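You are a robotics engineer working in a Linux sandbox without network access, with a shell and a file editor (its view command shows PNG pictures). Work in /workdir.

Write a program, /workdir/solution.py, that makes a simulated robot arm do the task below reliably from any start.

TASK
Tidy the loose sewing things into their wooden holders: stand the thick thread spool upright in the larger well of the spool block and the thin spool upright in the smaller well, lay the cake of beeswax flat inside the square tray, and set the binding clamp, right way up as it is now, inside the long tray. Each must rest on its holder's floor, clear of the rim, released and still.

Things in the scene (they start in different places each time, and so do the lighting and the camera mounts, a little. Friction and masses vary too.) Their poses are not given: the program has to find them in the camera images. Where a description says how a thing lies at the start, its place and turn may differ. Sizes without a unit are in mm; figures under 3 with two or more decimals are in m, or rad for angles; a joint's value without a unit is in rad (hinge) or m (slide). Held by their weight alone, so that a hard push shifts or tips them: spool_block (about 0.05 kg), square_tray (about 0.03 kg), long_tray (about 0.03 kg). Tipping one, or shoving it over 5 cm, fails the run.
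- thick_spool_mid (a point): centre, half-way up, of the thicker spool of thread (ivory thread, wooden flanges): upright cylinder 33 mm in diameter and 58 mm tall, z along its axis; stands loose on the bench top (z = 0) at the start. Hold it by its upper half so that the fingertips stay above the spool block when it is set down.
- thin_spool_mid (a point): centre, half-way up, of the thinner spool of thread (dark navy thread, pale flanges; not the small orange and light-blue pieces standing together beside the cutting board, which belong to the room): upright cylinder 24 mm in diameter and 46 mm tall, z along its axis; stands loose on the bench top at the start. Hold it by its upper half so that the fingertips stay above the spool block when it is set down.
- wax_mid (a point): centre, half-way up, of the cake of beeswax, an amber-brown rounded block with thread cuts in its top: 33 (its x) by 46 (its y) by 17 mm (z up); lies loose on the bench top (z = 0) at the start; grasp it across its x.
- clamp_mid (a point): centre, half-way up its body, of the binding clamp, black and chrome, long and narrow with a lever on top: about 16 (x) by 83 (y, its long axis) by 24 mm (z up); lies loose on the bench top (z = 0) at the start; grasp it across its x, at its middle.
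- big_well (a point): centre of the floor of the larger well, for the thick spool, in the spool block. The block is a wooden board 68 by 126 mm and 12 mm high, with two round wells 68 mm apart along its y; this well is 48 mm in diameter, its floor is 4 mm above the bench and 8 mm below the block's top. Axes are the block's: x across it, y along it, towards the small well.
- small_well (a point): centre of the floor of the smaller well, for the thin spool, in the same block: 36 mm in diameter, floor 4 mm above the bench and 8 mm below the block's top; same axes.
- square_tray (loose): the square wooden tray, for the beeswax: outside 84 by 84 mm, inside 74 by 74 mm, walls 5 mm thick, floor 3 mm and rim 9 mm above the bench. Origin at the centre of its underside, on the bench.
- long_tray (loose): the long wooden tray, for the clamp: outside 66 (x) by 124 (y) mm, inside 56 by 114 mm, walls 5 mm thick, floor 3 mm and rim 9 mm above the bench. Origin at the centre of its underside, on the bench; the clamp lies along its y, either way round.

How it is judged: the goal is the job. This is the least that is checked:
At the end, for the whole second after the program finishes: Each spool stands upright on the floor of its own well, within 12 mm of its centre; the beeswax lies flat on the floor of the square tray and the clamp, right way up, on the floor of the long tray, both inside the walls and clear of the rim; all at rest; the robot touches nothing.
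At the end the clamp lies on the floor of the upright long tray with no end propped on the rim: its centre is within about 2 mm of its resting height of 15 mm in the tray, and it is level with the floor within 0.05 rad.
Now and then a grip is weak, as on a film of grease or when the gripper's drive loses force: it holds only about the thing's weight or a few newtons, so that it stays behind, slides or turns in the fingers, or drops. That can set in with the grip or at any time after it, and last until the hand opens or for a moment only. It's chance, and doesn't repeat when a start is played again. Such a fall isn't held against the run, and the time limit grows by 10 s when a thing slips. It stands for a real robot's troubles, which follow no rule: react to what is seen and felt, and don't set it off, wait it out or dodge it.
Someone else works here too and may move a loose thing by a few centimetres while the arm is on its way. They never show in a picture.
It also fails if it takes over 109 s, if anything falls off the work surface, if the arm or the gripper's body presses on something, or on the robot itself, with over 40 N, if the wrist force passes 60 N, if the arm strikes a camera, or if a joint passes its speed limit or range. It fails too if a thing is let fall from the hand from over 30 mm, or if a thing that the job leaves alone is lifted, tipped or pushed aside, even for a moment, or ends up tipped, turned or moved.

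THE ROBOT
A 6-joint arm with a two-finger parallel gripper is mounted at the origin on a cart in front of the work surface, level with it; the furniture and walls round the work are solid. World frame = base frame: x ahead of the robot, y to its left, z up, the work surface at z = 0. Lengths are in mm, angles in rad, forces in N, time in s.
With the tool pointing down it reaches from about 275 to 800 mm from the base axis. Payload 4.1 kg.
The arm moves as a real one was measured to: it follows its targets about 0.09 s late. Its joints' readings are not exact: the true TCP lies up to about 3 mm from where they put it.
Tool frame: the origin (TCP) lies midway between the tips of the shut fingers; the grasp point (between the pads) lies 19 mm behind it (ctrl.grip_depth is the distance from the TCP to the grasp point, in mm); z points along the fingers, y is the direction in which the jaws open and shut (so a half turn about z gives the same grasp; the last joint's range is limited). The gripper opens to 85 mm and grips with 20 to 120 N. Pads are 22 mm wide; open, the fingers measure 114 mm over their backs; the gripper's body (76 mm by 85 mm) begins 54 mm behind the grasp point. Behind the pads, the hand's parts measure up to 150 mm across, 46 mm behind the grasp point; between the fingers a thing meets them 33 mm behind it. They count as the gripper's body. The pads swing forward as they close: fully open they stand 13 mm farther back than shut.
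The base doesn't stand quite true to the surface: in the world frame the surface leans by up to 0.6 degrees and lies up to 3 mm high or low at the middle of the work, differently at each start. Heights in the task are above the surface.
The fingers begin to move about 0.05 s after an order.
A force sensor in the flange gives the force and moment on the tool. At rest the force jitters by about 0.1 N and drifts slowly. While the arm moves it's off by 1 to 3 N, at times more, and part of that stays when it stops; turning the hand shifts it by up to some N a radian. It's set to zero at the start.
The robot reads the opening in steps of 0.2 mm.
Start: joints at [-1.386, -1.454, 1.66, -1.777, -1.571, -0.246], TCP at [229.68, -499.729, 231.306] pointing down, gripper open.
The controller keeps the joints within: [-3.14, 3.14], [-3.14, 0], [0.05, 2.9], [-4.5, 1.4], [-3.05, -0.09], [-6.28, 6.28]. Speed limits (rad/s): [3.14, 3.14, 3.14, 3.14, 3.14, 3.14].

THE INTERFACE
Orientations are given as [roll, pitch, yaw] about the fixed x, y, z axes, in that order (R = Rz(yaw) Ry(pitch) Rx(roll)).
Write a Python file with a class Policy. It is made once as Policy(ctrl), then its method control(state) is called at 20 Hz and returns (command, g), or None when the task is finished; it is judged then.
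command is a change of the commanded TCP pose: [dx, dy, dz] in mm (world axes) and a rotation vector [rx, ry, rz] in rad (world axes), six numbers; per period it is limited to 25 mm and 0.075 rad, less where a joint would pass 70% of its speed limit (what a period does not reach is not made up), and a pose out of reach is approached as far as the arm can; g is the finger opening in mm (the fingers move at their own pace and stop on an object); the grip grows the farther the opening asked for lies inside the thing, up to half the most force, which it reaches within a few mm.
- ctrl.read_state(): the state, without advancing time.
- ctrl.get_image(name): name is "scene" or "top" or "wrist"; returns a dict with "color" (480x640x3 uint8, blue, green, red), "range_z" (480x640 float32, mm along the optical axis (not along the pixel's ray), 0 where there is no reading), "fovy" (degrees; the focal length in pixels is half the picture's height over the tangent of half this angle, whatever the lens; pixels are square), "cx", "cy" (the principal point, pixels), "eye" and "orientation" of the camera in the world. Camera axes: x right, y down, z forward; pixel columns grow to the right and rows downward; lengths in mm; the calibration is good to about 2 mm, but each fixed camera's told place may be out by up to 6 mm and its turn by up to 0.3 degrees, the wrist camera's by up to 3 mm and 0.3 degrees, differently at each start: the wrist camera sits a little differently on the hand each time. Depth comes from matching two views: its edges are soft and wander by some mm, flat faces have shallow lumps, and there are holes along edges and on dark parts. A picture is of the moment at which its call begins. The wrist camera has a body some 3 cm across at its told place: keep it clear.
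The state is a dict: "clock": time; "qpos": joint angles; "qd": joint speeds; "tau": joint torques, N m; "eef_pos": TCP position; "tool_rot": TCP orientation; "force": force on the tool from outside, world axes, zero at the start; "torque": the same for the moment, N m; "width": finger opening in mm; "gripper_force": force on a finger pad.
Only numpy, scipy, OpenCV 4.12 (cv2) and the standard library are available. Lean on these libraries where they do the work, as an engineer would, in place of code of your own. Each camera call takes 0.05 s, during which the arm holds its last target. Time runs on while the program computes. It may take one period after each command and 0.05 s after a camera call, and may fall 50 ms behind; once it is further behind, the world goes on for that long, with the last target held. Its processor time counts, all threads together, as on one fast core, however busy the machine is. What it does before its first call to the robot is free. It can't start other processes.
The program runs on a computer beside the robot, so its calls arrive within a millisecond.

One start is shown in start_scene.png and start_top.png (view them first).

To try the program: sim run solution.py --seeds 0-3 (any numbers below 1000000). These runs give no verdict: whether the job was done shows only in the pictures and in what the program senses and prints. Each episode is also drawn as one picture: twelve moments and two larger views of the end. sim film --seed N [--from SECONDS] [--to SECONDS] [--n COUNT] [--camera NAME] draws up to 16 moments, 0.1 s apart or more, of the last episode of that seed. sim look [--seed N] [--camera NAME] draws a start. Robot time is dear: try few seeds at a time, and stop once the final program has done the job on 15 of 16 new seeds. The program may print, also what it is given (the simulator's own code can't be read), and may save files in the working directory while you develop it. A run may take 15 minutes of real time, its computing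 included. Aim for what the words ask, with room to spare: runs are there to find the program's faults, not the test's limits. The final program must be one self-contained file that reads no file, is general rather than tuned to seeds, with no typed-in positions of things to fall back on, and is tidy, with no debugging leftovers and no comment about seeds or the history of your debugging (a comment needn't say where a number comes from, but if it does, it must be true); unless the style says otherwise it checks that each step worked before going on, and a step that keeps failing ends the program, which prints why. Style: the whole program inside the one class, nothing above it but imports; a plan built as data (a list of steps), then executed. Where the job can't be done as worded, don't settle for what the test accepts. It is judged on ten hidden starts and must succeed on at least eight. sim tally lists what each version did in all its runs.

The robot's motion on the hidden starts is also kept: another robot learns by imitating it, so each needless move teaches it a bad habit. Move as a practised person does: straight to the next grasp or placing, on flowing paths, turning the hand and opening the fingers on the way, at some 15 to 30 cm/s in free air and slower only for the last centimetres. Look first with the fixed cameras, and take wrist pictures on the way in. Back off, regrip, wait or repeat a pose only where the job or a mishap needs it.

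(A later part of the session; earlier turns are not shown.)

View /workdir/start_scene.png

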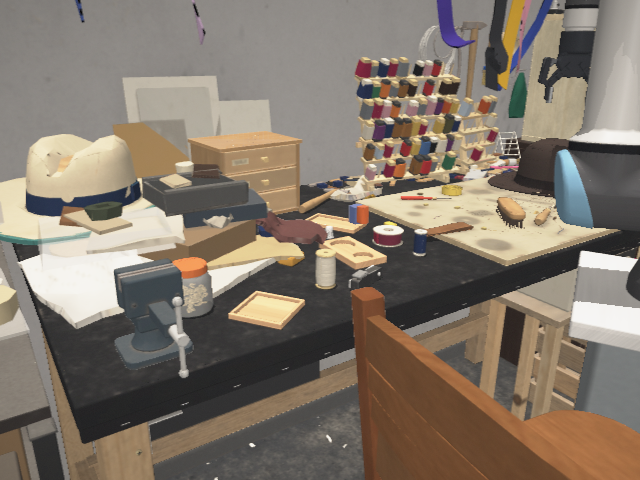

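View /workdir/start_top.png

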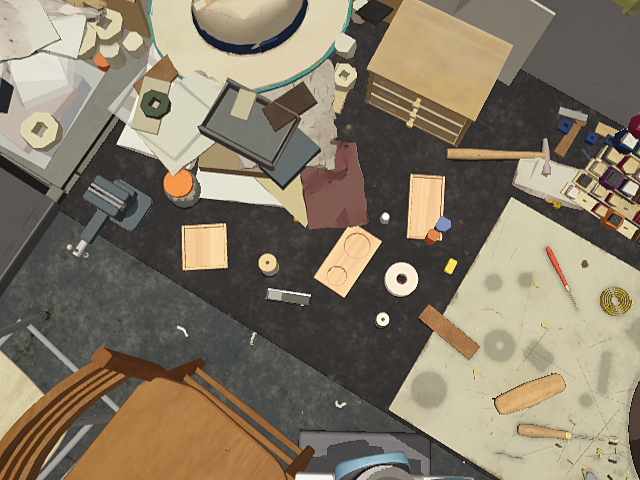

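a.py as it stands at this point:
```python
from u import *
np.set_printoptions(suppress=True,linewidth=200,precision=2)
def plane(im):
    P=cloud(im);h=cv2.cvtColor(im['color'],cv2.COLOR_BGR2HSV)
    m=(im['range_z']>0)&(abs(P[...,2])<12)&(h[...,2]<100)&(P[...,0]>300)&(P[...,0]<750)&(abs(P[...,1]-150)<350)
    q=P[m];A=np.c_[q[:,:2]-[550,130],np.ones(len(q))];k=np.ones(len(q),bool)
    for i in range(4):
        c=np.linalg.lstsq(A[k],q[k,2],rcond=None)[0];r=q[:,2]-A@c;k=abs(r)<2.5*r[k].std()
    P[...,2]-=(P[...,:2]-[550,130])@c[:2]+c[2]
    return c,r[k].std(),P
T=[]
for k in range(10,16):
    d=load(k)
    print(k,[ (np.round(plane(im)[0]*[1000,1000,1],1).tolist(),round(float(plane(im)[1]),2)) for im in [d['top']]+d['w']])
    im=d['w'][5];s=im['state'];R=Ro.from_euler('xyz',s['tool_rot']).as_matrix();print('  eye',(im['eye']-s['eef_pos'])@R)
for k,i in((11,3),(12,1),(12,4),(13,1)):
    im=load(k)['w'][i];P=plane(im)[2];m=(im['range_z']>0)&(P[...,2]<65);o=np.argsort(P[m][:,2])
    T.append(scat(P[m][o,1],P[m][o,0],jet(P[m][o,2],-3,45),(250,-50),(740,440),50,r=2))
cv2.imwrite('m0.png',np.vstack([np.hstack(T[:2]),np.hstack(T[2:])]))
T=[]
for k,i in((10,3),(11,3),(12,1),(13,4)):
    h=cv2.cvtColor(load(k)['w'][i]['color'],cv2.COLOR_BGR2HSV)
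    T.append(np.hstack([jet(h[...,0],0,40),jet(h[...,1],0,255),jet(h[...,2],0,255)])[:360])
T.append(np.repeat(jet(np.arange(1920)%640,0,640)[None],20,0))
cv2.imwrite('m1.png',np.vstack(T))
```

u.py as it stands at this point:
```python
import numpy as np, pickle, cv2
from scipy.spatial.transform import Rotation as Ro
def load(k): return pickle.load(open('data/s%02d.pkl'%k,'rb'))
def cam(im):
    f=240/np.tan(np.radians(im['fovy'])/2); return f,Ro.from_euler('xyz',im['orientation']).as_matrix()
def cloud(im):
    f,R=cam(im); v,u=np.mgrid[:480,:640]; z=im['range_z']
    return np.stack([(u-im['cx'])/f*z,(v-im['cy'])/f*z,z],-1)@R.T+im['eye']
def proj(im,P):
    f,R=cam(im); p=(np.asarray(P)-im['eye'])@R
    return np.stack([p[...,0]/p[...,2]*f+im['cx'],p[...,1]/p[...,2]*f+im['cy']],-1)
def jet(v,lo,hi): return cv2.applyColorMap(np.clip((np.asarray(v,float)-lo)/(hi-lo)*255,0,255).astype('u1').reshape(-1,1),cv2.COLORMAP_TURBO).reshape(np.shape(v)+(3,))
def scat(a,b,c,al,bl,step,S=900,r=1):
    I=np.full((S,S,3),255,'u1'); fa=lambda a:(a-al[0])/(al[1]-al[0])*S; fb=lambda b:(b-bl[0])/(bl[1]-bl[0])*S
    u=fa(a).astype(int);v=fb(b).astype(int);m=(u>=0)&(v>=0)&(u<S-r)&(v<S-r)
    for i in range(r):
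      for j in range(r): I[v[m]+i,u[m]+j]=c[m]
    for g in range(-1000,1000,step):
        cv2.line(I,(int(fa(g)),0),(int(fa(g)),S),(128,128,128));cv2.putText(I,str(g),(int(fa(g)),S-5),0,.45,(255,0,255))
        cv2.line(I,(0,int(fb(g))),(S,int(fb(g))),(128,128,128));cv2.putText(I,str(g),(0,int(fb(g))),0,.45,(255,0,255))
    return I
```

```bash
cd /workdir; cat > solution.py <<'E'
import itertools
from types import SimpleNamespace

import cv2
import numpy as np
from scipy.optimize import minimize
from scipy.spatial.transform import Rotation


class Policy:
    """Tidies two spools, a cake of beeswax and a clamp into their wooden holders.

    Things are found by fitting their known shapes to what the cameras see. Each spot of the
    bench counts as showing the thing, showing that it is not there, or hidden, so a thing
    that lies mostly under the overhanging cloth is still fitted by the edges that show.

    The plan is a list of steps. Each step is a generator that sets goals and yields once per
    period, while steer() keeps the hand moving to the current goal. Lengths are in mm. A
    thing's pose is (x, y, direction of its long axis); heights are above the bench.
    """

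    # size: length, width, height; period: the turn after which it looks the same;
    # levels: heights at which it is probed; grip: height of the fingertips on it.
    SHAPES = {
        "thick spool": dict(size=(33, 33, 58), corner=16.5, period=0, colour="ivory",
                            levels=(10, 25, 40, 55.5), grip=32),
        "thin spool": dict(size=(24, 24, 46), corner=12, period=0, colour="navy",
                           levels=(10, 21, 32, 43.5), grip=25),
        "wax": dict(size=(46, 33, 17), corner=5, period=np.pi, colour="amber",
                    levels=(5, 10, 14), grip=5),
        "clamp": dict(size=(83, 17, 28), corner=2, period=np.pi, colour="grey",
                      levels=(6, 12, 18), grip=7),
        "block": dict(size=(126, 68, 12), corner=0, period=2 * np.pi, colour="wood",
                      levels=(1.7, 8, 11), floor=4, wells=((-32, 24), (36, 18))),
        "square tray": dict(size=(84, 84, 9), corner=0, period=np.pi / 2, colour="wood",
                            levels=(1.7, 6.5, 8), floor=3),
        "long tray": dict(size=(124, 66, 9), corner=0, period=np.pi, colour="wood",
                          levels=(1.7, 6.5, 8), floor=3),
    }
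    # item: its holder, the seat's offset along the holder, and how far off it may end up.
    SEATS = {
        "thick spool": ("block", -32, 9),
        "thin spool": ("block", 36, 8),
        "wax": ("square tray", 0, 13),
        "clamp": ("long tray", 0, 14),
    }
    # Ranges of hue, saturation and value.
    COLOURS = {
        "wood": [((12, 45, 75), (36, 178, 255))],
        "amber": [((14, 155, 60), (26, 255, 255))],
        "ivory": [((0, 0, 75), (180, 70, 255)), ((14, 70, 75), (36, 160, 255))],
        "navy": [((0, 0, 95), (180, 75, 255)), ((100, 110, 15), (135, 255, 105))],
        "grey": [((0, 0, 0), (180, 85, 255)), ((0, 0, 0), (180, 255, 45))],
        "cloth": [((0, 60, 50), (9, 160, 190)), ((165, 60, 50), (180, 160, 190))],
    }
    AREA = ((270, 800), (-200, 480))  # x and y range of the bench that is searched
    REACH = 770
    CELL = 2.0
    CAMERA = np.array([79.0, 23.0, -141.0])  # the wrist camera in the tool frame
    HOME_YAW = -np.pi  # camera on the robot's side, where it sees under the cloth

    DT = 0.05
    SPEED, ACCEL, TURN_RATE = 280.0, 750.0, 1.3
    TOUCH_SPEED = 14.0
    MARGIN = 16.0  # kept above obstacles in free air
    ATTEMPTS = 4

    def __init__(self, ctrl):
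        cv2.setNumThreads(1)
        self.ctrl = ctrl
        self.things = {name: self.make_thing(name, shape) for name, shape in self.SHAPES.items()}
        self.state = ctrl.read_state()
        self.position = np.array(self.state["eef_pos"], float)
        self.angles = np.array([self.state["tool_rot"][2], 0.0])  # yaw and tilt of the hand
        self.velocity = np.zeros(4)  # x, y, yaw, tilt
        self.climb = 0.0
        self.opening = 85.0
        self.goal = None
        self.held = None
        self.camera_offset = np.zeros(3)
        self.registered = False
        self.top = self.scenery = self.obstacles = self.cloth = None
        self.plan = [("survey",), ("schedule",)]
        self.job = self.execute()

    def control(self, state):
        self.state = state
        if next(self.job, "finished") == "finished":
            return None
        return self.steer(), self.opening

    # ------------------------------------------------------------------ plan

    def execute(self):
        """Runs the plan. A step that fails returns why, and the steps that put it right."""
        failures = {}
        while self.plan:
            step, *args = self.plan.pop(0)
            trouble = yield from getattr(self, step)(*args)
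            if trouble:
                why, remedy = trouble
                subject = args[0] if args else step
                failures[subject] = failures.get(subject, 0) + 1
                print(f"{self.state['clock']:.1f} s, {step}: {why}")
                if remedy is None or failures[subject] >= self.ATTEMPTS:
                    print(f"Giving up: {why}")
                    yield from self.withdraw()
                    return
                self.plan = remedy + [s for s in self.plan if s[1:2] != (subject,)]
        print("All four things are in their holders.")

    @staticmethod
    def steps_for(name):
        return [("pick", name), ("place", name), ("check", name)]

    def survey(self):
        """Finds everything from above, and looks under the cloth if that leaves a doubt."""
        self.calibrate_wrist_camera()
        self.top = self.look("top")
        self.map_scenery()
        everything = list(self.things.values())
        yield from self.find(everything, [self.top])
        if not all(thing.sure for thing in everything):
            yield from self.peek([thing for thing in everything if not thing.sure], [self.top])
        missing = [thing.name for thing in everything if thing.pose is None]
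        if missing:
            return "cannot find the " + " or the ".join(missing), None

    def schedule(self):
        """Orders the jobs for a short route on which no item is in the way of another's grasp."""
        crowding = {}
        for name, other in itertools.permutations(self.SEATS, 2):
            points = self.model_points(self.things[other])
            crowding[name, other] = self.choose_grasp(self.things[name], points).crowding
        yield

        def cost(order):
            stops = [self.position[:2]]
            for name in order:
                stops += [self.things[name].pose[:2], self.seat(name)]
            route = np.linalg.norm(np.diff(stops, axis=0), axis=1).sum()
            return route + 40 * sum(crowding[pair] for pair in itertools.combinations(order, 2))

        for name in min(itertools.permutations(self.SEATS), key=cost):
            self.plan += self.steps_for(name)
        self.plan.append(("withdraw",))

    def pick(self, name):
        thing = self.things[name]
        retry = [("recover", name)] + self.steps_for(name)
        self.map_obstacles()
        grasp = self.aim_at(thing)
        for distance in (130, 25):
            yield from self.approach(distance)
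            if not (yield from self.track(thing, self.look("wrist"))):
                return f"the {name} is not where it was", retry
            self.map_obstacles()
            grasp = self.aim_at(thing, grasp)

        self.goal.enter = True
        rest = self.state["force"].copy()
        while self.state["eef_pos"][2] > self.goal.position[2] + 2 or not self.goal.entered:
            if np.linalg.norm(self.state["force"] - rest) > 12:
                self.halt()
                return f"the hand met something on its way down to the {name}", retry
            yield
        self.opening = thing.size[1] - 10
        yield from self.fingers_stop()
        width = self.state["width"]
        if abs(width - thing.size[1]) > 5:
            self.opening = grasp.opening
            yield from self.fingers_stop()
            return f"the fingers closed to {width:.0f} mm, not on the {name}", retry
        self.held = SimpleNamespace(thing=thing, width=width, grasp=grasp)

    def place(self, name):
        thing, holder = self.things[name], self.things[self.SEATS[name][0]]
        self.map_obstacles()
        self.aim_at_seat(thing)
        for distance in (110, 25):
            yield from self.approach(distance)
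            if self.dropped():
                return self.after_drop(name)
            if not (yield from self.track(holder, self.look("wrist"))):
                yield from self.peek([holder], [])
                why = f"the {holder.name} is not where it was"
                return why, [("place", name), ("check", name)] if holder.pose is not None else None
            self.map_obstacles()
            self.aim_at_seat(thing)

        gap = yield from self.touch_down()
        if self.dropped():
            return self.after_drop(name)
        if gap > 4:
            return f"the {name} came down {gap:.0f} mm too high", [("place", name), ("check", name)]
        thing.pose = np.append(self.seat(name), self.angles[0])
        thing.base, thing.plane, thing.views = holder.floor, holder.plane, []
        yield from self.release()

    def check(self, name):
        """Looks at the item as the hand rises from it."""
        thing = self.things[name]
        retry = [("recover", name)] + self.steps_for(name)
        yield from self.rise(thing.base + thing.size[2] + 3, thing.plane)
        if not (yield from self.track(thing, self.look("wrist"))):
            return f"the {name} does not rest in its holder", retry
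        if np.linalg.norm(thing.pose[:2] - self.seat(name)) > self.SEATS[name][2]:
            return f"the {name} is off its seat", retry

    def recover(self, name):
        """Finds an item anew after a mishap."""
        thing = self.things[name]
        self.opening = max(self.opening, thing.size[1] + 16)
        yield from self.rise(110, thing.plane)
        view = self.look("wrist")
        yield from self.find([thing], [view, self.look("top")])
        if not thing.sure:
            yield from self.peek([thing], [view])
        if thing.pose is None:
            return f"cannot find the {name}", None

    def withdraw(self):
        if self.top is not None:
            self.set_goal(self.position + (0, 0, 40), self.angles)
            while abs(self.climb) > 5 or self.position[2] < self.goal.position[2] - 1:
                yield

    # ------------------------------------------------------------------ parts of steps

    def peek(self, wanted, views):
        """Sweeps the tilted wrist camera past the cloth until the wanted things are found."""
        tilt, distance, height = 0.9, 310, 115
        self.map_obstacles()
        for bearing in (1.0, 0.55, 0.1):
            angles = np.array([self.HOME_YAW + bearing, tilt])
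            eye = np.append(self.cloth - distance * self.heading(bearing), height)
            self.set_goal(eye - self.rotation(angles).apply(self.CAMERA), angles)
            yield from self.approach(25)
            views = views + [self.look("wrist")]
            yield from self.find(wanted, views)
            if all(thing.sure for thing in wanted):
                return

    def approach(self, distance):
        while self.distance_to_goal() > distance and not self.dropped():
            yield

    def rise(self, height, plane):
        """Starts straight up and returns when the fingertips pass the given height."""
        level = height + self.bench(plane, self.position)
        self.set_goal([*self.position[:2], max(level + 40, self.position[2])], self.angles)
        while self.state["eef_pos"][2] < level:
            yield

    def touch_down(self):
        """Lowers the held item until it is felt to rest; returns how far above the floor."""
        floor = self.goal.position[2]
        self.goal.position[2] -= 3
        self.goal.enter, self.goal.creep = True, 14
        forces = []
        while not self.dropped():
            height = self.state["eef_pos"][2] - floor
            force = self.state["force"][2]
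            pressed = len(forces) > 2 and force - np.median(forces[-8:]) > 3.5
            if self.goal.entered and (pressed or height < -2.7):
                self.halt()
                return height
            forces.append(force)
            yield

    def release(self):
        self.opening = self.held.width + 12
        self.held = None
        for _ in range(10):
            yield
            if self.state["width"] > self.opening - 5:
                return

    def fingers_stop(self):
        widths = []
        while len(widths) < 5 or (np.ptp(widths[-3:]) > 0.3 and len(widths) < 25):
            yield
            widths.append(self.state["width"])

    def dropped(self):
        return self.held is not None and self.state["width"] < self.held.width - 5

    def after_drop(self, name):
        self.held = None
        return f"the {name} slipped from the fingers", [("recover", name)] + self.steps_for(name)

    # ------------------------------------------------------------------ grasps

    def seat(self, name):
        holder, offset, _ = self.SEATS[name]
        pose = self.things[holder].pose
        return pose[:2] + offset * self.heading(pose[2])

    def aim_at(self, thing, earlier=None):
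        points = self.points_around(thing)
        grasp = self.choose_grasp(thing, points, self.goal.angles[0] if earlier else None)
        self.set_goal(grasp.position, grasp.angles)
        self.opening = grasp.opening
        return grasp

    def aim_at_seat(self, thing):
        holder = self.things[self.SEATS[thing.name][0]]
        spot = self.seat(thing.name)
        position = np.append(spot, self.bench(holder.plane, spot) + holder.floor + thing.grip)
        points = self.points_around(thing, holder)
        yaws = self.yaws(holder.pose[2], holder.period if thing.period else 0)
        costs = [self.crowding(points, position, (yaw, 0), thing.size[1] + 12)
                 + self.turn_cost(yaw, self.angles[0]) + 2 * abs(yaw - self.HOME_YAW)
                 for yaw in yaws]
        self.set_goal(position, (yaws[np.argmin(costs)], 0))

    def choose_grasp(self, thing, points, yaw_so_far=None):
        """The turn of the hand and the opening that leave the most room for the least turning."""
        spot = thing.pose[:2]
        position = np.append(spot, self.bench(thing.plane, spot) + thing.base + thing.grip)
        start = self.angles[0] if yaw_so_far is None else yaw_so_far
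        options = []
        for yaw in self.yaws(thing.pose[2], thing.period):
            for play in (20, 14, 9):
                opening = thing.size[1] + play
                crowding = self.crowding(points, position, (yaw, 0), opening)
                cost = crowding + 0.3 * (20 - play) + self.turn_cost(yaw, start)
                options.append(SimpleNamespace(cost=cost, crowding=crowding, position=position,
                                               angles=(yaw, 0), opening=opening))
                if crowding == 0:
                    break
        return min(options, key=lambda option: option.cost)

    def yaws(self, direction, period):
        """Turns of the hand that line up with a direction; any turn if the period is 0."""
        if not period:
            return self.HOME_YAW + np.radians(np.arange(-90, 91, 15))
        yaws = direction + period * np.arange(-12, 12)
        return yaws[abs(yaws - self.HOME_YAW) < 2.0]

    def turn_cost(self, yaw, start):
        return 1.0 * abs(yaw - start) + 1.2 * abs(yaw - self.HOME_YAW)

    def crowding(self, points, position, angles, opening):
        """How far the points (x, y, z, weight) reach into a 10 mm margin round the hand."""
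        points = points[np.abs(points[:, :2] - position[:2]).max(axis=1) < 170]
        if not len(points):
            return 0.0
        x, y, z = self.rotation(angles).inv().apply(points[:, :3] - position).T
        half = opening / 2
        # Boxes reaching back along the tool: centre x, y, half sizes x, y, and front z.
        boxes = ((0, 0, 11, half + 9, 0), (0, 0, 11, half + 15, -8), (0, 0, 18, half + 33, -42),
                 (0, 0, 18, 70, -75), (0, 0, 38, 43, -73), (*self.CAMERA[:2], 25, 45, -120))
        room = np.min([np.maximum(np.maximum(abs(x - cx) - hx, abs(y - cy) - hy), z - front)
                       for cx, cy, hx, hy, front in boxes], axis=0)
        return float((np.clip(10 - room, 0, 30) * points[:, 3]).max())

    # ------------------------------------------------------------------ motion

    @staticmethod
    def heading(angle):
        return np.array([np.cos(angle), np.sin(angle)])

    @staticmethod
    def rotation(angles):
        """The hand's orientation; a positive tilt swings the fingers away from the camera's side."""
        return Rotation.from_euler("xyz", [np.pi, angles[1], angles[0]])

    def set_goal(self, position, angles):
        """The hand flies to above the goal, and goes down among things once enter is set."""
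        self.goal = SimpleNamespace(position=np.array(position, float), angles=np.array(angles, float),
                                    enter=False, entered=False, creep=0)

    def halt(self):
        self.set_goal([*self.position[:2], self.state["eef_pos"][2]], self.angles)
        self.goal.enter = self.goal.entered = True
        self.velocity[:] = 0
        self.climb = 0.0

    def distance_to_goal(self):
        return max(np.linalg.norm(self.goal.position[:2] - self.position[:2]),
                   100 * np.linalg.norm(self.goal.angles - self.angles))

    def braking_speed(self, distance):
        ease = 0.06 * self.ACCEL
        return np.sqrt(1.6 * self.ACCEL * distance + ease ** 2) - ease

    def safe_heights(self, spots):
        """The lowest TCP height at each spot that clears the obstacles with hand and load."""
        half = max(self.opening, self.state["width"]) / 2
        load = self.held.thing if self.held else None
        parts = [(half + 26, 0), (half + 48, 42), (85, 73), (125, 120 - 100 * abs(self.angles[1]))]
        if load:
            parts.append((load.size[0] / 2 + 14, -load.grip))
        points = self.obstacles
        points = points[((points[:, :2] > spots.min(0) - 125) & (points[:, :2] < spots.max(0) + 125)).all(1)]
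        distance = np.hypot(spots[:, :1] - points[:, 0], spots[:, 1:] - points[:, 1])
        needs = [np.where(distance < radius, points[:, 2], 0).max(axis=1, initial=0) - above
                 for radius, above in parts]
        return np.max(needs, axis=0) + self.MARGIN

    def steer(self):
        """One period of an arch to the goal, with speed and acceleration limited."""
        goal = self.goal
        if goal is None:
            return np.zeros(6)
        lever = self.SPEED / self.TURN_RATE
        way = np.append(goal.position[:2] - self.position[:2], lever * (goal.angles - self.angles))
        across = np.linalg.norm(way[:2])
        length = max(across, np.linalg.norm(way[2:]), 1e-6)
        goal.entered = goal.entered or (goal.enter and self.distance_to_goal() < 4)

        height, run = goal.position[2], length
        if not goal.entered:
            shares = np.linspace(0, 1, int(min(across / 12, 24)) + 2)
            needs = self.safe_heights(self.position[:2] + shares[:, None] * way[:2])
            height = max(height, needs.max() + min(0.4 * length, 20))
            blocked = np.flatnonzero(needs > self.position[2] + self.MARGIN / 2)
            if len(blocked):
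                run = length * shares[max(blocked[0] - 1, 0)]

        top_speed = self.SPEED * np.clip(3.0 - 1.1 * np.abs(self.state["qd"]).max(), 0.6, 1)
        change = way / length * min(top_speed, self.braking_speed(run)) - self.velocity
        size = max(np.linalg.norm(change[:2]), np.linalg.norm(change[2:]), 1e-6)
        self.velocity += change * min(1, self.ACCEL * self.DT / size)

        rise = height - self.position[2]
        speed = min(0.75 * self.SPEED, self.braking_speed(abs(rise)))
        if rise < 0 and goal.entered and goal.creep:
            speed = min(speed, max(self.TOUCH_SPEED, self.braking_speed(max(-rise - goal.creep, 0))))
        elif rise < 0 and length > 60:
            speed = min(speed, max(-rise * self.SPEED / (length - 30), 20))
        self.climb += np.clip(np.sign(rise) * speed - self.climb, -self.ACCEL * self.DT, self.ACCEL * self.DT)

        shift = np.append(self.velocity[:2], self.climb) * self.DT
        angles = self.angles + self.velocity[2:] / lever * self.DT
        turn = (self.rotation(angles) * self.rotation(self.angles).inv()).as_rotvec()
        self.position, self.angles = self.position + shift, angles
        return np.append(shift, turn)

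    # ------------------------------------------------------------------ obstacles

    def map_scenery(self):
        """Lists the raised spots that the top camera sees, and finds the cloth among them."""
        view = self.top
        points = self.cloud(view, 3).reshape(-1, 3)
        height = view.height[::3, ::3].ravel()
        cloth = self.coloured(view, "cloth")[::3, ::3].ravel() & (height > 20) & (height < 75)
        near = (view.depth[::3, ::3].ravel() > 0) & (np.hypot(points[:, 0], points[:, 1]) < self.REACH + 130)
        keep = near & (height > 7) & (height < 220) & (points[:, 0] > self.AREA[0][0])
        self.cloth = np.median(points[cloth & keep, :2], axis=0)
        # Things lie under and through the cloth, so it weighs little in the choice of a grasp.
        self.scenery = np.column_stack([points, np.where(cloth, 0.05, 1)])[keep]

    def forget_in_scenery(self, thing):
        """Leaves a found thing out of the scenery: from now on its model stands for it."""
        own = self.outline(thing, *self.local(thing.pose, *self.scenery[:, :2].T)) < 6
        self.scenery = self.scenery[~(own & (self.scenery[:, 2] < thing.size[2] + 9) & (self.scenery[:, 3] == 1))]

    def model_points(self, thing):
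        along, across = np.meshgrid(*[np.linspace(-s / 2, s / 2, int(s / 5) + 2) for s in thing.size[:2]])
        inside = self.outline(thing, along, across) < 1
        spots = (thing.pose[:2] + np.outer(along[inside], self.heading(thing.pose[2]))
                 + np.outer(across[inside], self.heading(thing.pose[2] + np.pi / 2)))
        top = self.bench(thing.plane, thing.pose) + thing.base + thing.size[2]
        return np.column_stack([spots, np.tile([top, 1], (len(spots), 1))])

    def points_around(self, *left_out):
        return np.vstack([self.scenery] + [self.model_points(thing) for thing in self.things.values()
                                           if thing.pose is not None and all(thing is not t for t in left_out)])

    def map_obstacles(self):
        self.obstacles = self.points_around(self.held.thing if self.held else None).astype(np.float32)

    # ------------------------------------------------------------------ pictures

    def picture(self, camera):
        image = self.ctrl.get_image(camera)
        wrist = camera == "wrist"
        view = SimpleNamespace(
            wrist=wrist, noise=0.7 if wrist else 2.5, masks={}, eye=np.array(image["eye"], float),
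            focal=240 / np.tan(np.radians(image["fovy"]) / 2), centre=(image["cx"], image["cy"]),
            axes=Rotation.from_euler("xyz", image["orientation"]).as_matrix(),
            depth=cv2.medianBlur(image["range_z"], 3 if wrist else 5),
            hsv=cv2.cvtColor(image["color"], cv2.COLOR_BGR2HSV))
        if wrist:
            view.eye += view.axes @ self.camera_offset
        return view

    def look(self, camera):
        """A picture with the bench's plane fitted and each pixel's height above it."""
        view = self.picture(camera)
        points = self.cloud(view, 6)
        dark = (view.hsv[::6, ::6, 2] < 100) & (view.depth[::6, ::6] > 0) & (abs(points[..., 2]) < 15)
        points = points[dark & (np.linalg.norm(points[..., :2] - view.eye[:2], axis=-1) < 420)]
        view.plane = np.zeros(3) if self.top is None else self.top.plane
        if len(points) > 100:
            terms = np.column_stack([points[:, :2], np.ones(len(points))])
            misfit = points[:, 2] - np.median(points[:, 2])
            for band in (6, 4, 3, 2.5):
                near = abs(misfit) < band * view.noise
                view.plane = np.linalg.lstsq(terms[near], points[near, 2], rcond=None)[0]
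                misfit = points[:, 2] - self.bench(view.plane, points.T)
        slope = np.append(-view.plane[:2], 1) @ view.axes
        u, v = self.rays(view, 1)
        view.height = (view.eye[2] - self.bench(view.plane, view.eye)
                       + view.depth * (slope[0] * u + slope[1] * v + slope[2])).astype(np.float32)
        view.height[view.depth == 0] = np.nan
        if not view.wrist and self.top is not None:
            view.eye[:2] = self.top.eye[:2]
        if view.wrist and not self.registered:
            self.register(view)
        return view

    @staticmethod
    def bench(plane, spot):
        return plane[0] * spot[0] + plane[1] * spot[1] + plane[2]

    @staticmethod
    def rays(view, stride):
        return ((np.arange(0, 640, stride) - view.centre[0]) / view.focal,
                (np.arange(0, 480, stride)[:, None] - view.centre[1]) / view.focal)

    def cloud(self, view, stride):
        u, v = self.rays(view, stride)
        depth = view.depth[::stride, ::stride]
        return cv2.transform(np.dstack([u * depth, v * depth, depth]), np.column_stack([view.axes, view.eye]))

    def coloured(self, view, colour):
        if colour not in view.masks:
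            view.masks[colour] = np.any([cv2.inRange(view.hsv, *span) for span in self.COLOURS[colour]], axis=0)
            if colour == "wood" and not view.wrist:
                view.masks[colour] &= view.hsv[..., 2] > 115  # its depth cannot tell glare from wood
        return view.masks[colour]

    def calibrate_wrist_camera(self):
        """Corrects the wrist camera's told place by where it sees the open finger pads."""
        view = self.picture("wrist")
        tool = Rotation.from_euler("xyz", self.state["tool_rot"])
        points = self.cloud(view, 1)[(view.depth > 0) & (view.depth < 170)]
        x, y, z = tool.inv().apply(points - self.state["eef_pos"]).T
        half, pad = self.state["width"] / 2, (z > -45) & (z < -22)
        face = pad & (x > -7) & (x < 3) & (abs(y + half) < 5)
        if face.sum() < 30:
            return
        dy = -half - np.median(y[face])
        edge = pad & (x > 6) & (abs(abs(y + dy) - half - 3.5) < 2)
        dx = 11 - np.median(x[edge]) if edge.sum() > 30 else 0
        self.camera_offset = view.axes.T @ tool.apply(np.clip([dx, dy, 0], -4, 4))

    def register(self, view):
        """Shifts all that the top camera saw into line with a wrist picture."""
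        xs, ys = (np.arange(low, high, self.CELL) for low, high in ((380, 720), (-120, 400)))
        reach, scores = 9, 0
        for level in (7, 22, 40):
            above = np.nan_to_num(np.sign(self.probe(self.top, xs, ys, level)[0] - level))
            height, _, slant = self.probe(view, xs, ys, level)
            seen = ((height > level) & ((height - level) * slant < 6)) * 1.0 - (height < level)
            scores = scores + cv2.matchTemplate(
                seen.astype(np.float32), (above > 0).astype(np.float32)[reach:-reach, reach:-reach], cv2.TM_CCORR)
        best = scores > scores.max() - 0.1 * np.ptp(scores)
        shift = (np.argwhere(best).mean(axis=0) - reach) * self.CELL
        self.top.eye[:2] += shift
        self.scenery[:, :2] += shift
        for thing in self.things.values():
            if thing.pose is not None:
                thing.pose[:2] += shift
        self.registered = True

    def probe(self, view, xs, ys, level, colour=None):
        """Follows the camera's rays through a grid at a level above the bench.

        Returns the height at which each ray ends (NaN if unknown), whether it ends on the
        colour, and how far it runs sideways per mm of height.
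        """
        x, y = xs[:, None].astype(np.float32), ys.astype(np.float32)
        dx, dy = x - np.float32(view.eye[0]), y - np.float32(view.eye[1])
        dz = self.bench(view.plane.astype(np.float32), (x, y)) + np.float32(level - view.eye[2])
        right, down, ahead = (a * dx + b * dy + c * dz for a, b, c in view.axes.T.astype(np.float32))
        scale = np.float32(view.focal) / np.maximum(ahead, 1)
        u, v = right * scale + np.float32(view.centre[0]), down * scale + np.float32(view.centre[1])
        height = cv2.remap(view.height, u, v, cv2.INTER_NEAREST, borderValue=np.nan)
        match = colour and cv2.remap(self.coloured(view, colour).view(np.uint8), u, v, cv2.INTER_NEAREST) > 0
        return height, match, np.sqrt(dx * dx + dy * dy) / abs(dz)

    # ------------------------------------------------------------------ shapes

    def make_thing(self, name, shape):
        thing = SimpleNamespace(name=name, pose=None, sure=False, base=0, plane=np.zeros(3), views=[],
                                **{"floor": 0, "wells": (), **shape})
        thing.radius = np.hypot(*thing.size[:2]) / 2 if thing.period else thing.size[0] / 2
        thing.area = thing.size[0] * thing.size[1] - (4 - np.pi) * thing.corner ** 2
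        thing.turns = np.arange(0, thing.period - 0.01, np.radians(5)) if thing.period else np.zeros(1)
        half = int((thing.radius + 8) / self.CELL)
        grid = np.arange(-half, half + 1) * self.CELL
        thing.templates = [self.template(thing, (0, 0, turn), grid[:, None], grid, 2.5).astype(np.float32)
                           for turn in thing.turns]
        return thing

    @staticmethod
    def local(pose, x, y):
        cos, sin = np.cos(pose[2]), np.sin(pose[2])
        return cos * (x - pose[0]) + sin * (y - pose[1]), cos * (y - pose[1]) - sin * (x - pose[0])

    @staticmethod
    def outline(thing, along, across):
        """Signed distance from the thing's outline, negative inside."""
        a = abs(along) - thing.size[0] / 2 + thing.corner
        b = abs(across) - thing.size[1] / 2 + thing.corner
        return np.hypot(np.maximum(a, 0), np.maximum(b, 0)) + np.minimum(np.maximum(a, b), 0) - thing.corner

    def template(self, thing, pose, x, y, softness):
        """What each kind of evidence at the spots is worth if the thing has this pose."""
        along, across = self.local(pose, x, y)
        edge = self.outline(thing, along, across)
        inside = np.clip(0.5 - edge / softness, 0, 1)
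        relief = 0 * inside
        if thing.floor:
            hollow = edge + 5
            if thing.wells:
                hollow = np.min([np.hypot(along - at, across) - radius for at, radius in thing.wells], axis=0)
            relief = inside * np.clip(2 * hollow / softness, -1, 1)
        ring = (1 - inside) * np.clip((9 - edge) / 3, 0, 1)
        return np.stack([inside - ring, -2 * inside, 0.7 * relief], axis=-1)

    # ------------------------------------------------------------------ finding things

    def evidence(self, thing, views, xs, ys):
        """Per spot: the thing shows there; it is not there; a holder is high (+) or hollow (-)."""
        total = np.zeros((len(xs), len(ys), 3), np.float32)
        weights = np.zeros((len(xs), len(ys)), np.float32)
        for view in views:
            noise = view.noise
            shows = absent = np.zeros(weights.shape, bool)
            relief = 0 * weights
            for level in thing.levels:
                height, match, slant = self.probe(view, xs, ys, thing.base + level, thing.colour)
                height = height - thing.base
                own = match & (height < thing.size[2] + 1 + 1.6 * noise)
                if thing.floor:
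                    own &= height > 3 - 2 * noise
                    through = ~own & (height < 2.4 * noise)
                else:
                    own &= height > 2 + 2 * noise
                    through = height < level - np.where(own, 2 * noise, 0)
                surface = own & (height > level - 2 * noise) & ((height - level) * slant < 5)
                if thing.floor and level == thing.levels[1]:
                    relief = (surface & (height > level)) * np.float32(1) - (own & (height < level))
                shows, absent = shows | surface, absent | through
            shows = shows & ~absent
            weight = 1.0 if view.wrist or not any(v.wrist for v in views) else 0.3
            total += np.float32(weight) * np.dstack([shows, absent, relief * ~absent])
            weights += np.float32(weight) * (shows | absent)
        return total / np.maximum(weights, 1)[..., None]

    def window(self, thing, centre, reach, cell):
        half = int((thing.radius + 8) / cell) + int(reach / cell)
        return (centre[i] + np.arange(-half, half + 1) * cell for i in (0, 1))

    def match(self, thing, views, centre, reach, others=()):
        """The best pose within reach of a centre, and how far off it poses score nearly as well."""
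        xs, ys = self.window(thing, centre, reach, self.CELL)
        evidence = self.evidence(thing, views, xs, ys)
        for other in others:
            evidence[self.outline(other, *self.local(other.pose, xs[:, None], ys)) < 2] = (0, 1, 0)
        if not thing.floor:
            evidence[..., 2] = 0
        scores = []
        for template in thing.templates:
            scores.append(cv2.matchTemplate(evidence, template, cv2.TM_CCORR) * self.CELL ** 2)
            yield from self.breathe()
        scores = np.array(scores)
        half = len(thing.templates[0]) // 2
        turn, i, j = np.nonzero(scores > scores.max() - (70 if thing.floor else 35))
        poses = np.column_stack([xs[half + i], ys[half + j], thing.turns[turn]])
        pose = poses[np.argmax(scores[turn, i, j])]
        period = thing.period or 1
        swing = abs((poses[:, 2] - pose[2] + period / 2) % period - period / 2)
        doubt = (np.linalg.norm(poses[:, :2] - pose[:2], axis=1) + swing * thing.size[0] / 4).max()
        inside = self.outline(thing, *self.local(pose, xs[:, None], ys)) < 0
        shown, absent = evidence[inside, :2].mean(axis=0)
        least = 0.04 if any(view.wrist for view in views) else 0.3
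        plausible = scores.max() > 40 and absent < 0.2 and absent < shown and np.hypot(*pose[:2]) < self.REACH
        return SimpleNamespace(thing=thing, pose=pose, score=scores.max(), doubt=doubt, shown=shown, absent=absent,
                               plausible=plausible, sure=plausible and doubt < 7 and shown > least)

    def settle(self, thing, pose, views):
        """Refines a pose on a fine grid and adopts it."""
        xs, ys = self.window(thing, pose, 0, 1.0)
        evidence = self.evidence(thing, views, xs, ys)
        steep = np.abs(self.template(thing, pose, xs[:, None], ys, 12)[..., 1:]) / (2, 0.7)
        i, j = np.nonzero(((steep > 0) & (steep < 0.999)).any(axis=-1) & evidence.any(axis=-1))
        scale = np.array([1, 1, 1 / thing.radius if thing.period else 0])
        yield from self.breathe()

        def misfit(step):
            return -(self.template(thing, pose + step * scale, xs[i], ys[j], 2.0) * evidence[i, j]).sum()

        step = minimize(misfit, np.zeros(3), method="Nelder-Mead",
                        options=dict(initial_simplex=np.vstack([np.zeros(3), 1.5 * np.eye(3)]),
                                     xatol=0.15, fatol=2, maxfev=60)).x
        thing.pose, thing.views, thing.plane = pose + np.clip(step, -4, 4) * scale, views, views[-1].plane
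        yield from self.breathe()

    def find(self, wanted, views):
        """Searches the whole bench, giving each patch of evidence to the thing it fits best."""
        xs, ys = (np.arange(low, high, 3.0) for low, high in self.AREA)
        known = [t for t in self.things.values() if t.pose is not None and all(t is not w for w in wanted)]
        tall = self.probe(self.top, xs, ys, 60)[0] > 80
        fits = []
        for thing in wanted:
            evidence = self.evidence(thing, views, xs, ys)
            shows = (evidence[..., 0] > evidence[..., 1]) & ~tall
            for other in known:
                shows &= self.outline(other, *self.local(other.pose, xs[:, None], ys)) > 4
            _, _, stats, centres = cv2.connectedComponentsWithStats(shows.astype(np.uint8))
            patches = [(area, centre) for (_, _, w, h, area), centre in zip(stats[1:], centres[1:])
                       if area >= 5 and 3 * max(w, h) < 2.3 * thing.radius + 12]
            yield from self.breathe()
            for area, centre in sorted(patches, key=lambda patch: -patch[0])[:5]:
                reach = 8 + thing.radius * max(0.2, 1 - 9 * area / thing.area)
                fit = yield from self.match(thing, views, (xs[0] + 3 * centre[1], ys[0] + 3 * centre[0]), reach, known)
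                fits += [fit] * bool(fit.plausible)

        def worth(choice):
            found = [fit for fit in choice if fit]
            apart = all(self.apart(a, b) for a, b in itertools.combinations(found, 2))
            return sum(fit.score for fit in found) if apart else -1

        for holders in (True, False):
            group = [thing for thing in wanted if bool(thing.floor) == holders]
            choices = [[None] + sorted((f for f in fits if f.thing is thing), key=lambda f: -f.score)[:3]
                       for thing in group]
            for thing, fit in zip(group, max(itertools.product(*choices), key=worth)):
                thing.pose, thing.sure = None, bool(fit and fit.sure)
                if fit:
                    yield from self.settle(thing, fit.pose, views)
                    if self.top in views and thing.sure:
                        self.forget_in_scenery(thing)

    def apart(self, a, b):
        """Whether two fits leave each other's middles free."""
        return all(self.outline(p.thing, *self.local(p.pose, *q.pose[:2])) > 0.4 * q.thing.size[1]
                   for p, q in ((a, b), (b, a)))

    def track(self, thing, view):
        """Updates a thing from a new picture. False if it has gone and is not found nearby."""
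        others = [t for t in self.things.values() if t is not thing and t.pose is not None
                  and t.floor and thing.floor]
        fit = yield from self.match(thing, [view], thing.pose, 56, others)
        xs, ys = self.window(thing, thing.pose, 0, self.CELL)
        edge = self.outline(thing, *self.local(thing.pose, xs[:, None], ys))
        evidence = self.evidence(thing, [view], xs, ys)
        shown, absent = evidence[edge < -3, :2].mean(axis=0)
        stray = evidence[(edge > 5) & (edge < 10), 0].mean()
        stayed = absent < 0.03 + 0.1 * shown and stray < 0.08
        if fit.sure and (fit.shown > 0.3 or not stayed):
            yield from self.settle(thing, fit.pose, [view])
        elif stayed and shown > 0.03:
            yield from self.settle(thing, thing.pose, thing.views[-3:] + [view])
        elif stayed:
            thing.plane = view.plane
        return fit.sure or stayed

    def breathe(self):
        """Lets a period pass when computing has nearly used this one up."""
        if self.goal is not None and self.ctrl.read_state()["clock"] > 1e9:
            yield
E
cat > off.py <<'E'
from u import *
import sys,time,importlib
import solution
np.set_printoptions(suppress=True,linewidth=200,precision=1)
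class C:
    def __init__(s,d): s.d=d; s.w=d['wrist']
    def read_state(s): return s.d['state']
    def get_image(s,n): return s.w if n=='wrist' else s.d[n]
def drain(g):
    try:
        while True: next(g)
    except StopIteration as e: return e.value
def draw(p,im,view,things=None):
    c=cv2.resize(im['color'],None,fx=2,fy=2,interpolation=cv2.INTER_CUBIC); im=dict(im,eye=view.eye)
    for t in things or p.things.values():
        if t.pose is None: continue
        a=np.linspace(0,2*np.pi,40);L,W=t.size[0]/2,t.size[1]/2
        polys=[np.c_[np.cos(a),np.sin(a)]*L] if not t.period else [np.array([[L,W],[-L,W],[-L,-W],[L,-W]])]
        polys+=[np.c_[np.cos(a)*r+o,np.sin(a)*r] for o,r in t.wells]
        for q in polys:
            h=p.heading(t.pose[2]);q=t.pose[:2]+q[:,:1]*h+q[:,1:]*[-h[1],h[0]]
            uv=proj(im,np.c_[q,p.bench(view.plane,q.T)+t.base+t.size[2]])
            cv2.polylines(c,[((uv*2+.5)*16).astype(np.int32)],True,(0,255,0) if t.sure else (0,0,255),1,cv2.LINE_AA,4)
    return c
def start(d,verbose=False):
    c=C(d);p=solution.Policy(c);t=time.process_time()
    m=p.match;p.fits=[]
    def mm(*a,**k):
        f=yield from m(*a,**k);p.fits.append(f)
        if verbose:print('    ',f.thing.name,f.pose,'sc %.0f doubt %.1f shown %.2f abs %.2f'%(f.score,f.doubt,f.shown,f.absent),f.plausible,f.sure)
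        return f
    p.match=mm
    p.calibrate_wrist_camera();p.top=p.look('top');p.map_scenery();drain(p.find(list(p.things.values()),[p.top]))
    p.t=time.process_time()-t
    return c,p
if __name__=='__main__':
    T=[]
    for k in range(16):
        d=load(k);c,p=start(d)
        print(k,'%.2f'%p.t,len(p.fits),p.camera_offset,p.cloth,[(t.name,t.pose is not None) for t in p.things.values() if not t.sure])
        T.append(cv2.resize(draw(p,d['top'],p.top)[260:760,300:1000],None,fx=.68,fy=.68,interpolation=cv2.INTER_AREA))
    cv2.imwrite('m0.png',np.vstack([np.hstack(T[i:i+4]) for i in range(0,16,4)]))
E
OPENBLAS_NUM_THREADS=1 python3 off.py
```

View /workdir/m0.png

```text
0 1.61 28 [-0.7 -2.4 -0.8] [660.6  95.7] [('thick spool', False), ('thin spool', True)]
1 1.75 26 [ 0.  -0.5 -0.2] [654.3  91.6] [('thick spool', False), ('thin spool', False), ('block', True)]
2 1.57 28 [-0.2 -2.8 -0.9] [662.4  94.9] [('thick spool', False)]
3 1.61 28 [ 2.1 -1.9 -0.6] [654.9  99.1] [('thin spool', False)]
4 1.67 30 [ 0.3 -0.5 -0.2] [648.8  97. ] [('thick spool', False), ('thin spool', False), ('square tray', True)]
5 1.68 31 [-0.7  1.4  0.5] [654.3  94. ] [('thick spool', False), ('long tray', True)]
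6 1.63 26 [-0.8 -0.7 -0.2] [651.8  92.3] [('thick spool', True), ('thin spool', False), ('wax', False), ('block', True)]
7 1.71 27 [ 1.  -0.8 -0.2] [654.4  96.5] [('thick spool', False), ('thin spool', False), ('wax', False), ('square tray', True)]
8 1.67 31 [ 1.1 -1.4 -0.5] [653.6  92.9] [('thick spool', True), ('thin spool', False), ('wax', False), ('square tray', True)]
9 1.63 28 [-0.9 -0.8 -0.3] [662.3  99.1] [('thick spool', False), ('thin spool', False)]
10 1.65 28 [ 2.1 -1.9 -0.6] [654.9  99.1] [('thin spool', False)]
11 1.71 29 [2.4 1.3 0.4] [648.9 101.4] [('thick spool', False), ('thin spool', False), ('wax', False), ('clamp', False)]
12 1.74 30 [-0.   1.9  0.6] [653.5  94.1] [('thin spool', False)]
13 1.72 27 [ 1.4 -2.5 -0.8] [649.3  89.6] [('thick spool', True), ('thin spool', False), ('square tray', True)]
14 1.76 28 [-0.5 -2.  -0.7] [659.   99.2] [('thick spool', False), ('thin spool', False), ('wax', False), ('long tray', True)]
15 1.63 26 [1.4 0.5 0.2] [652.9 103.5] [('thick spool', False), ('thin spool', False), ('wax', False)]
```

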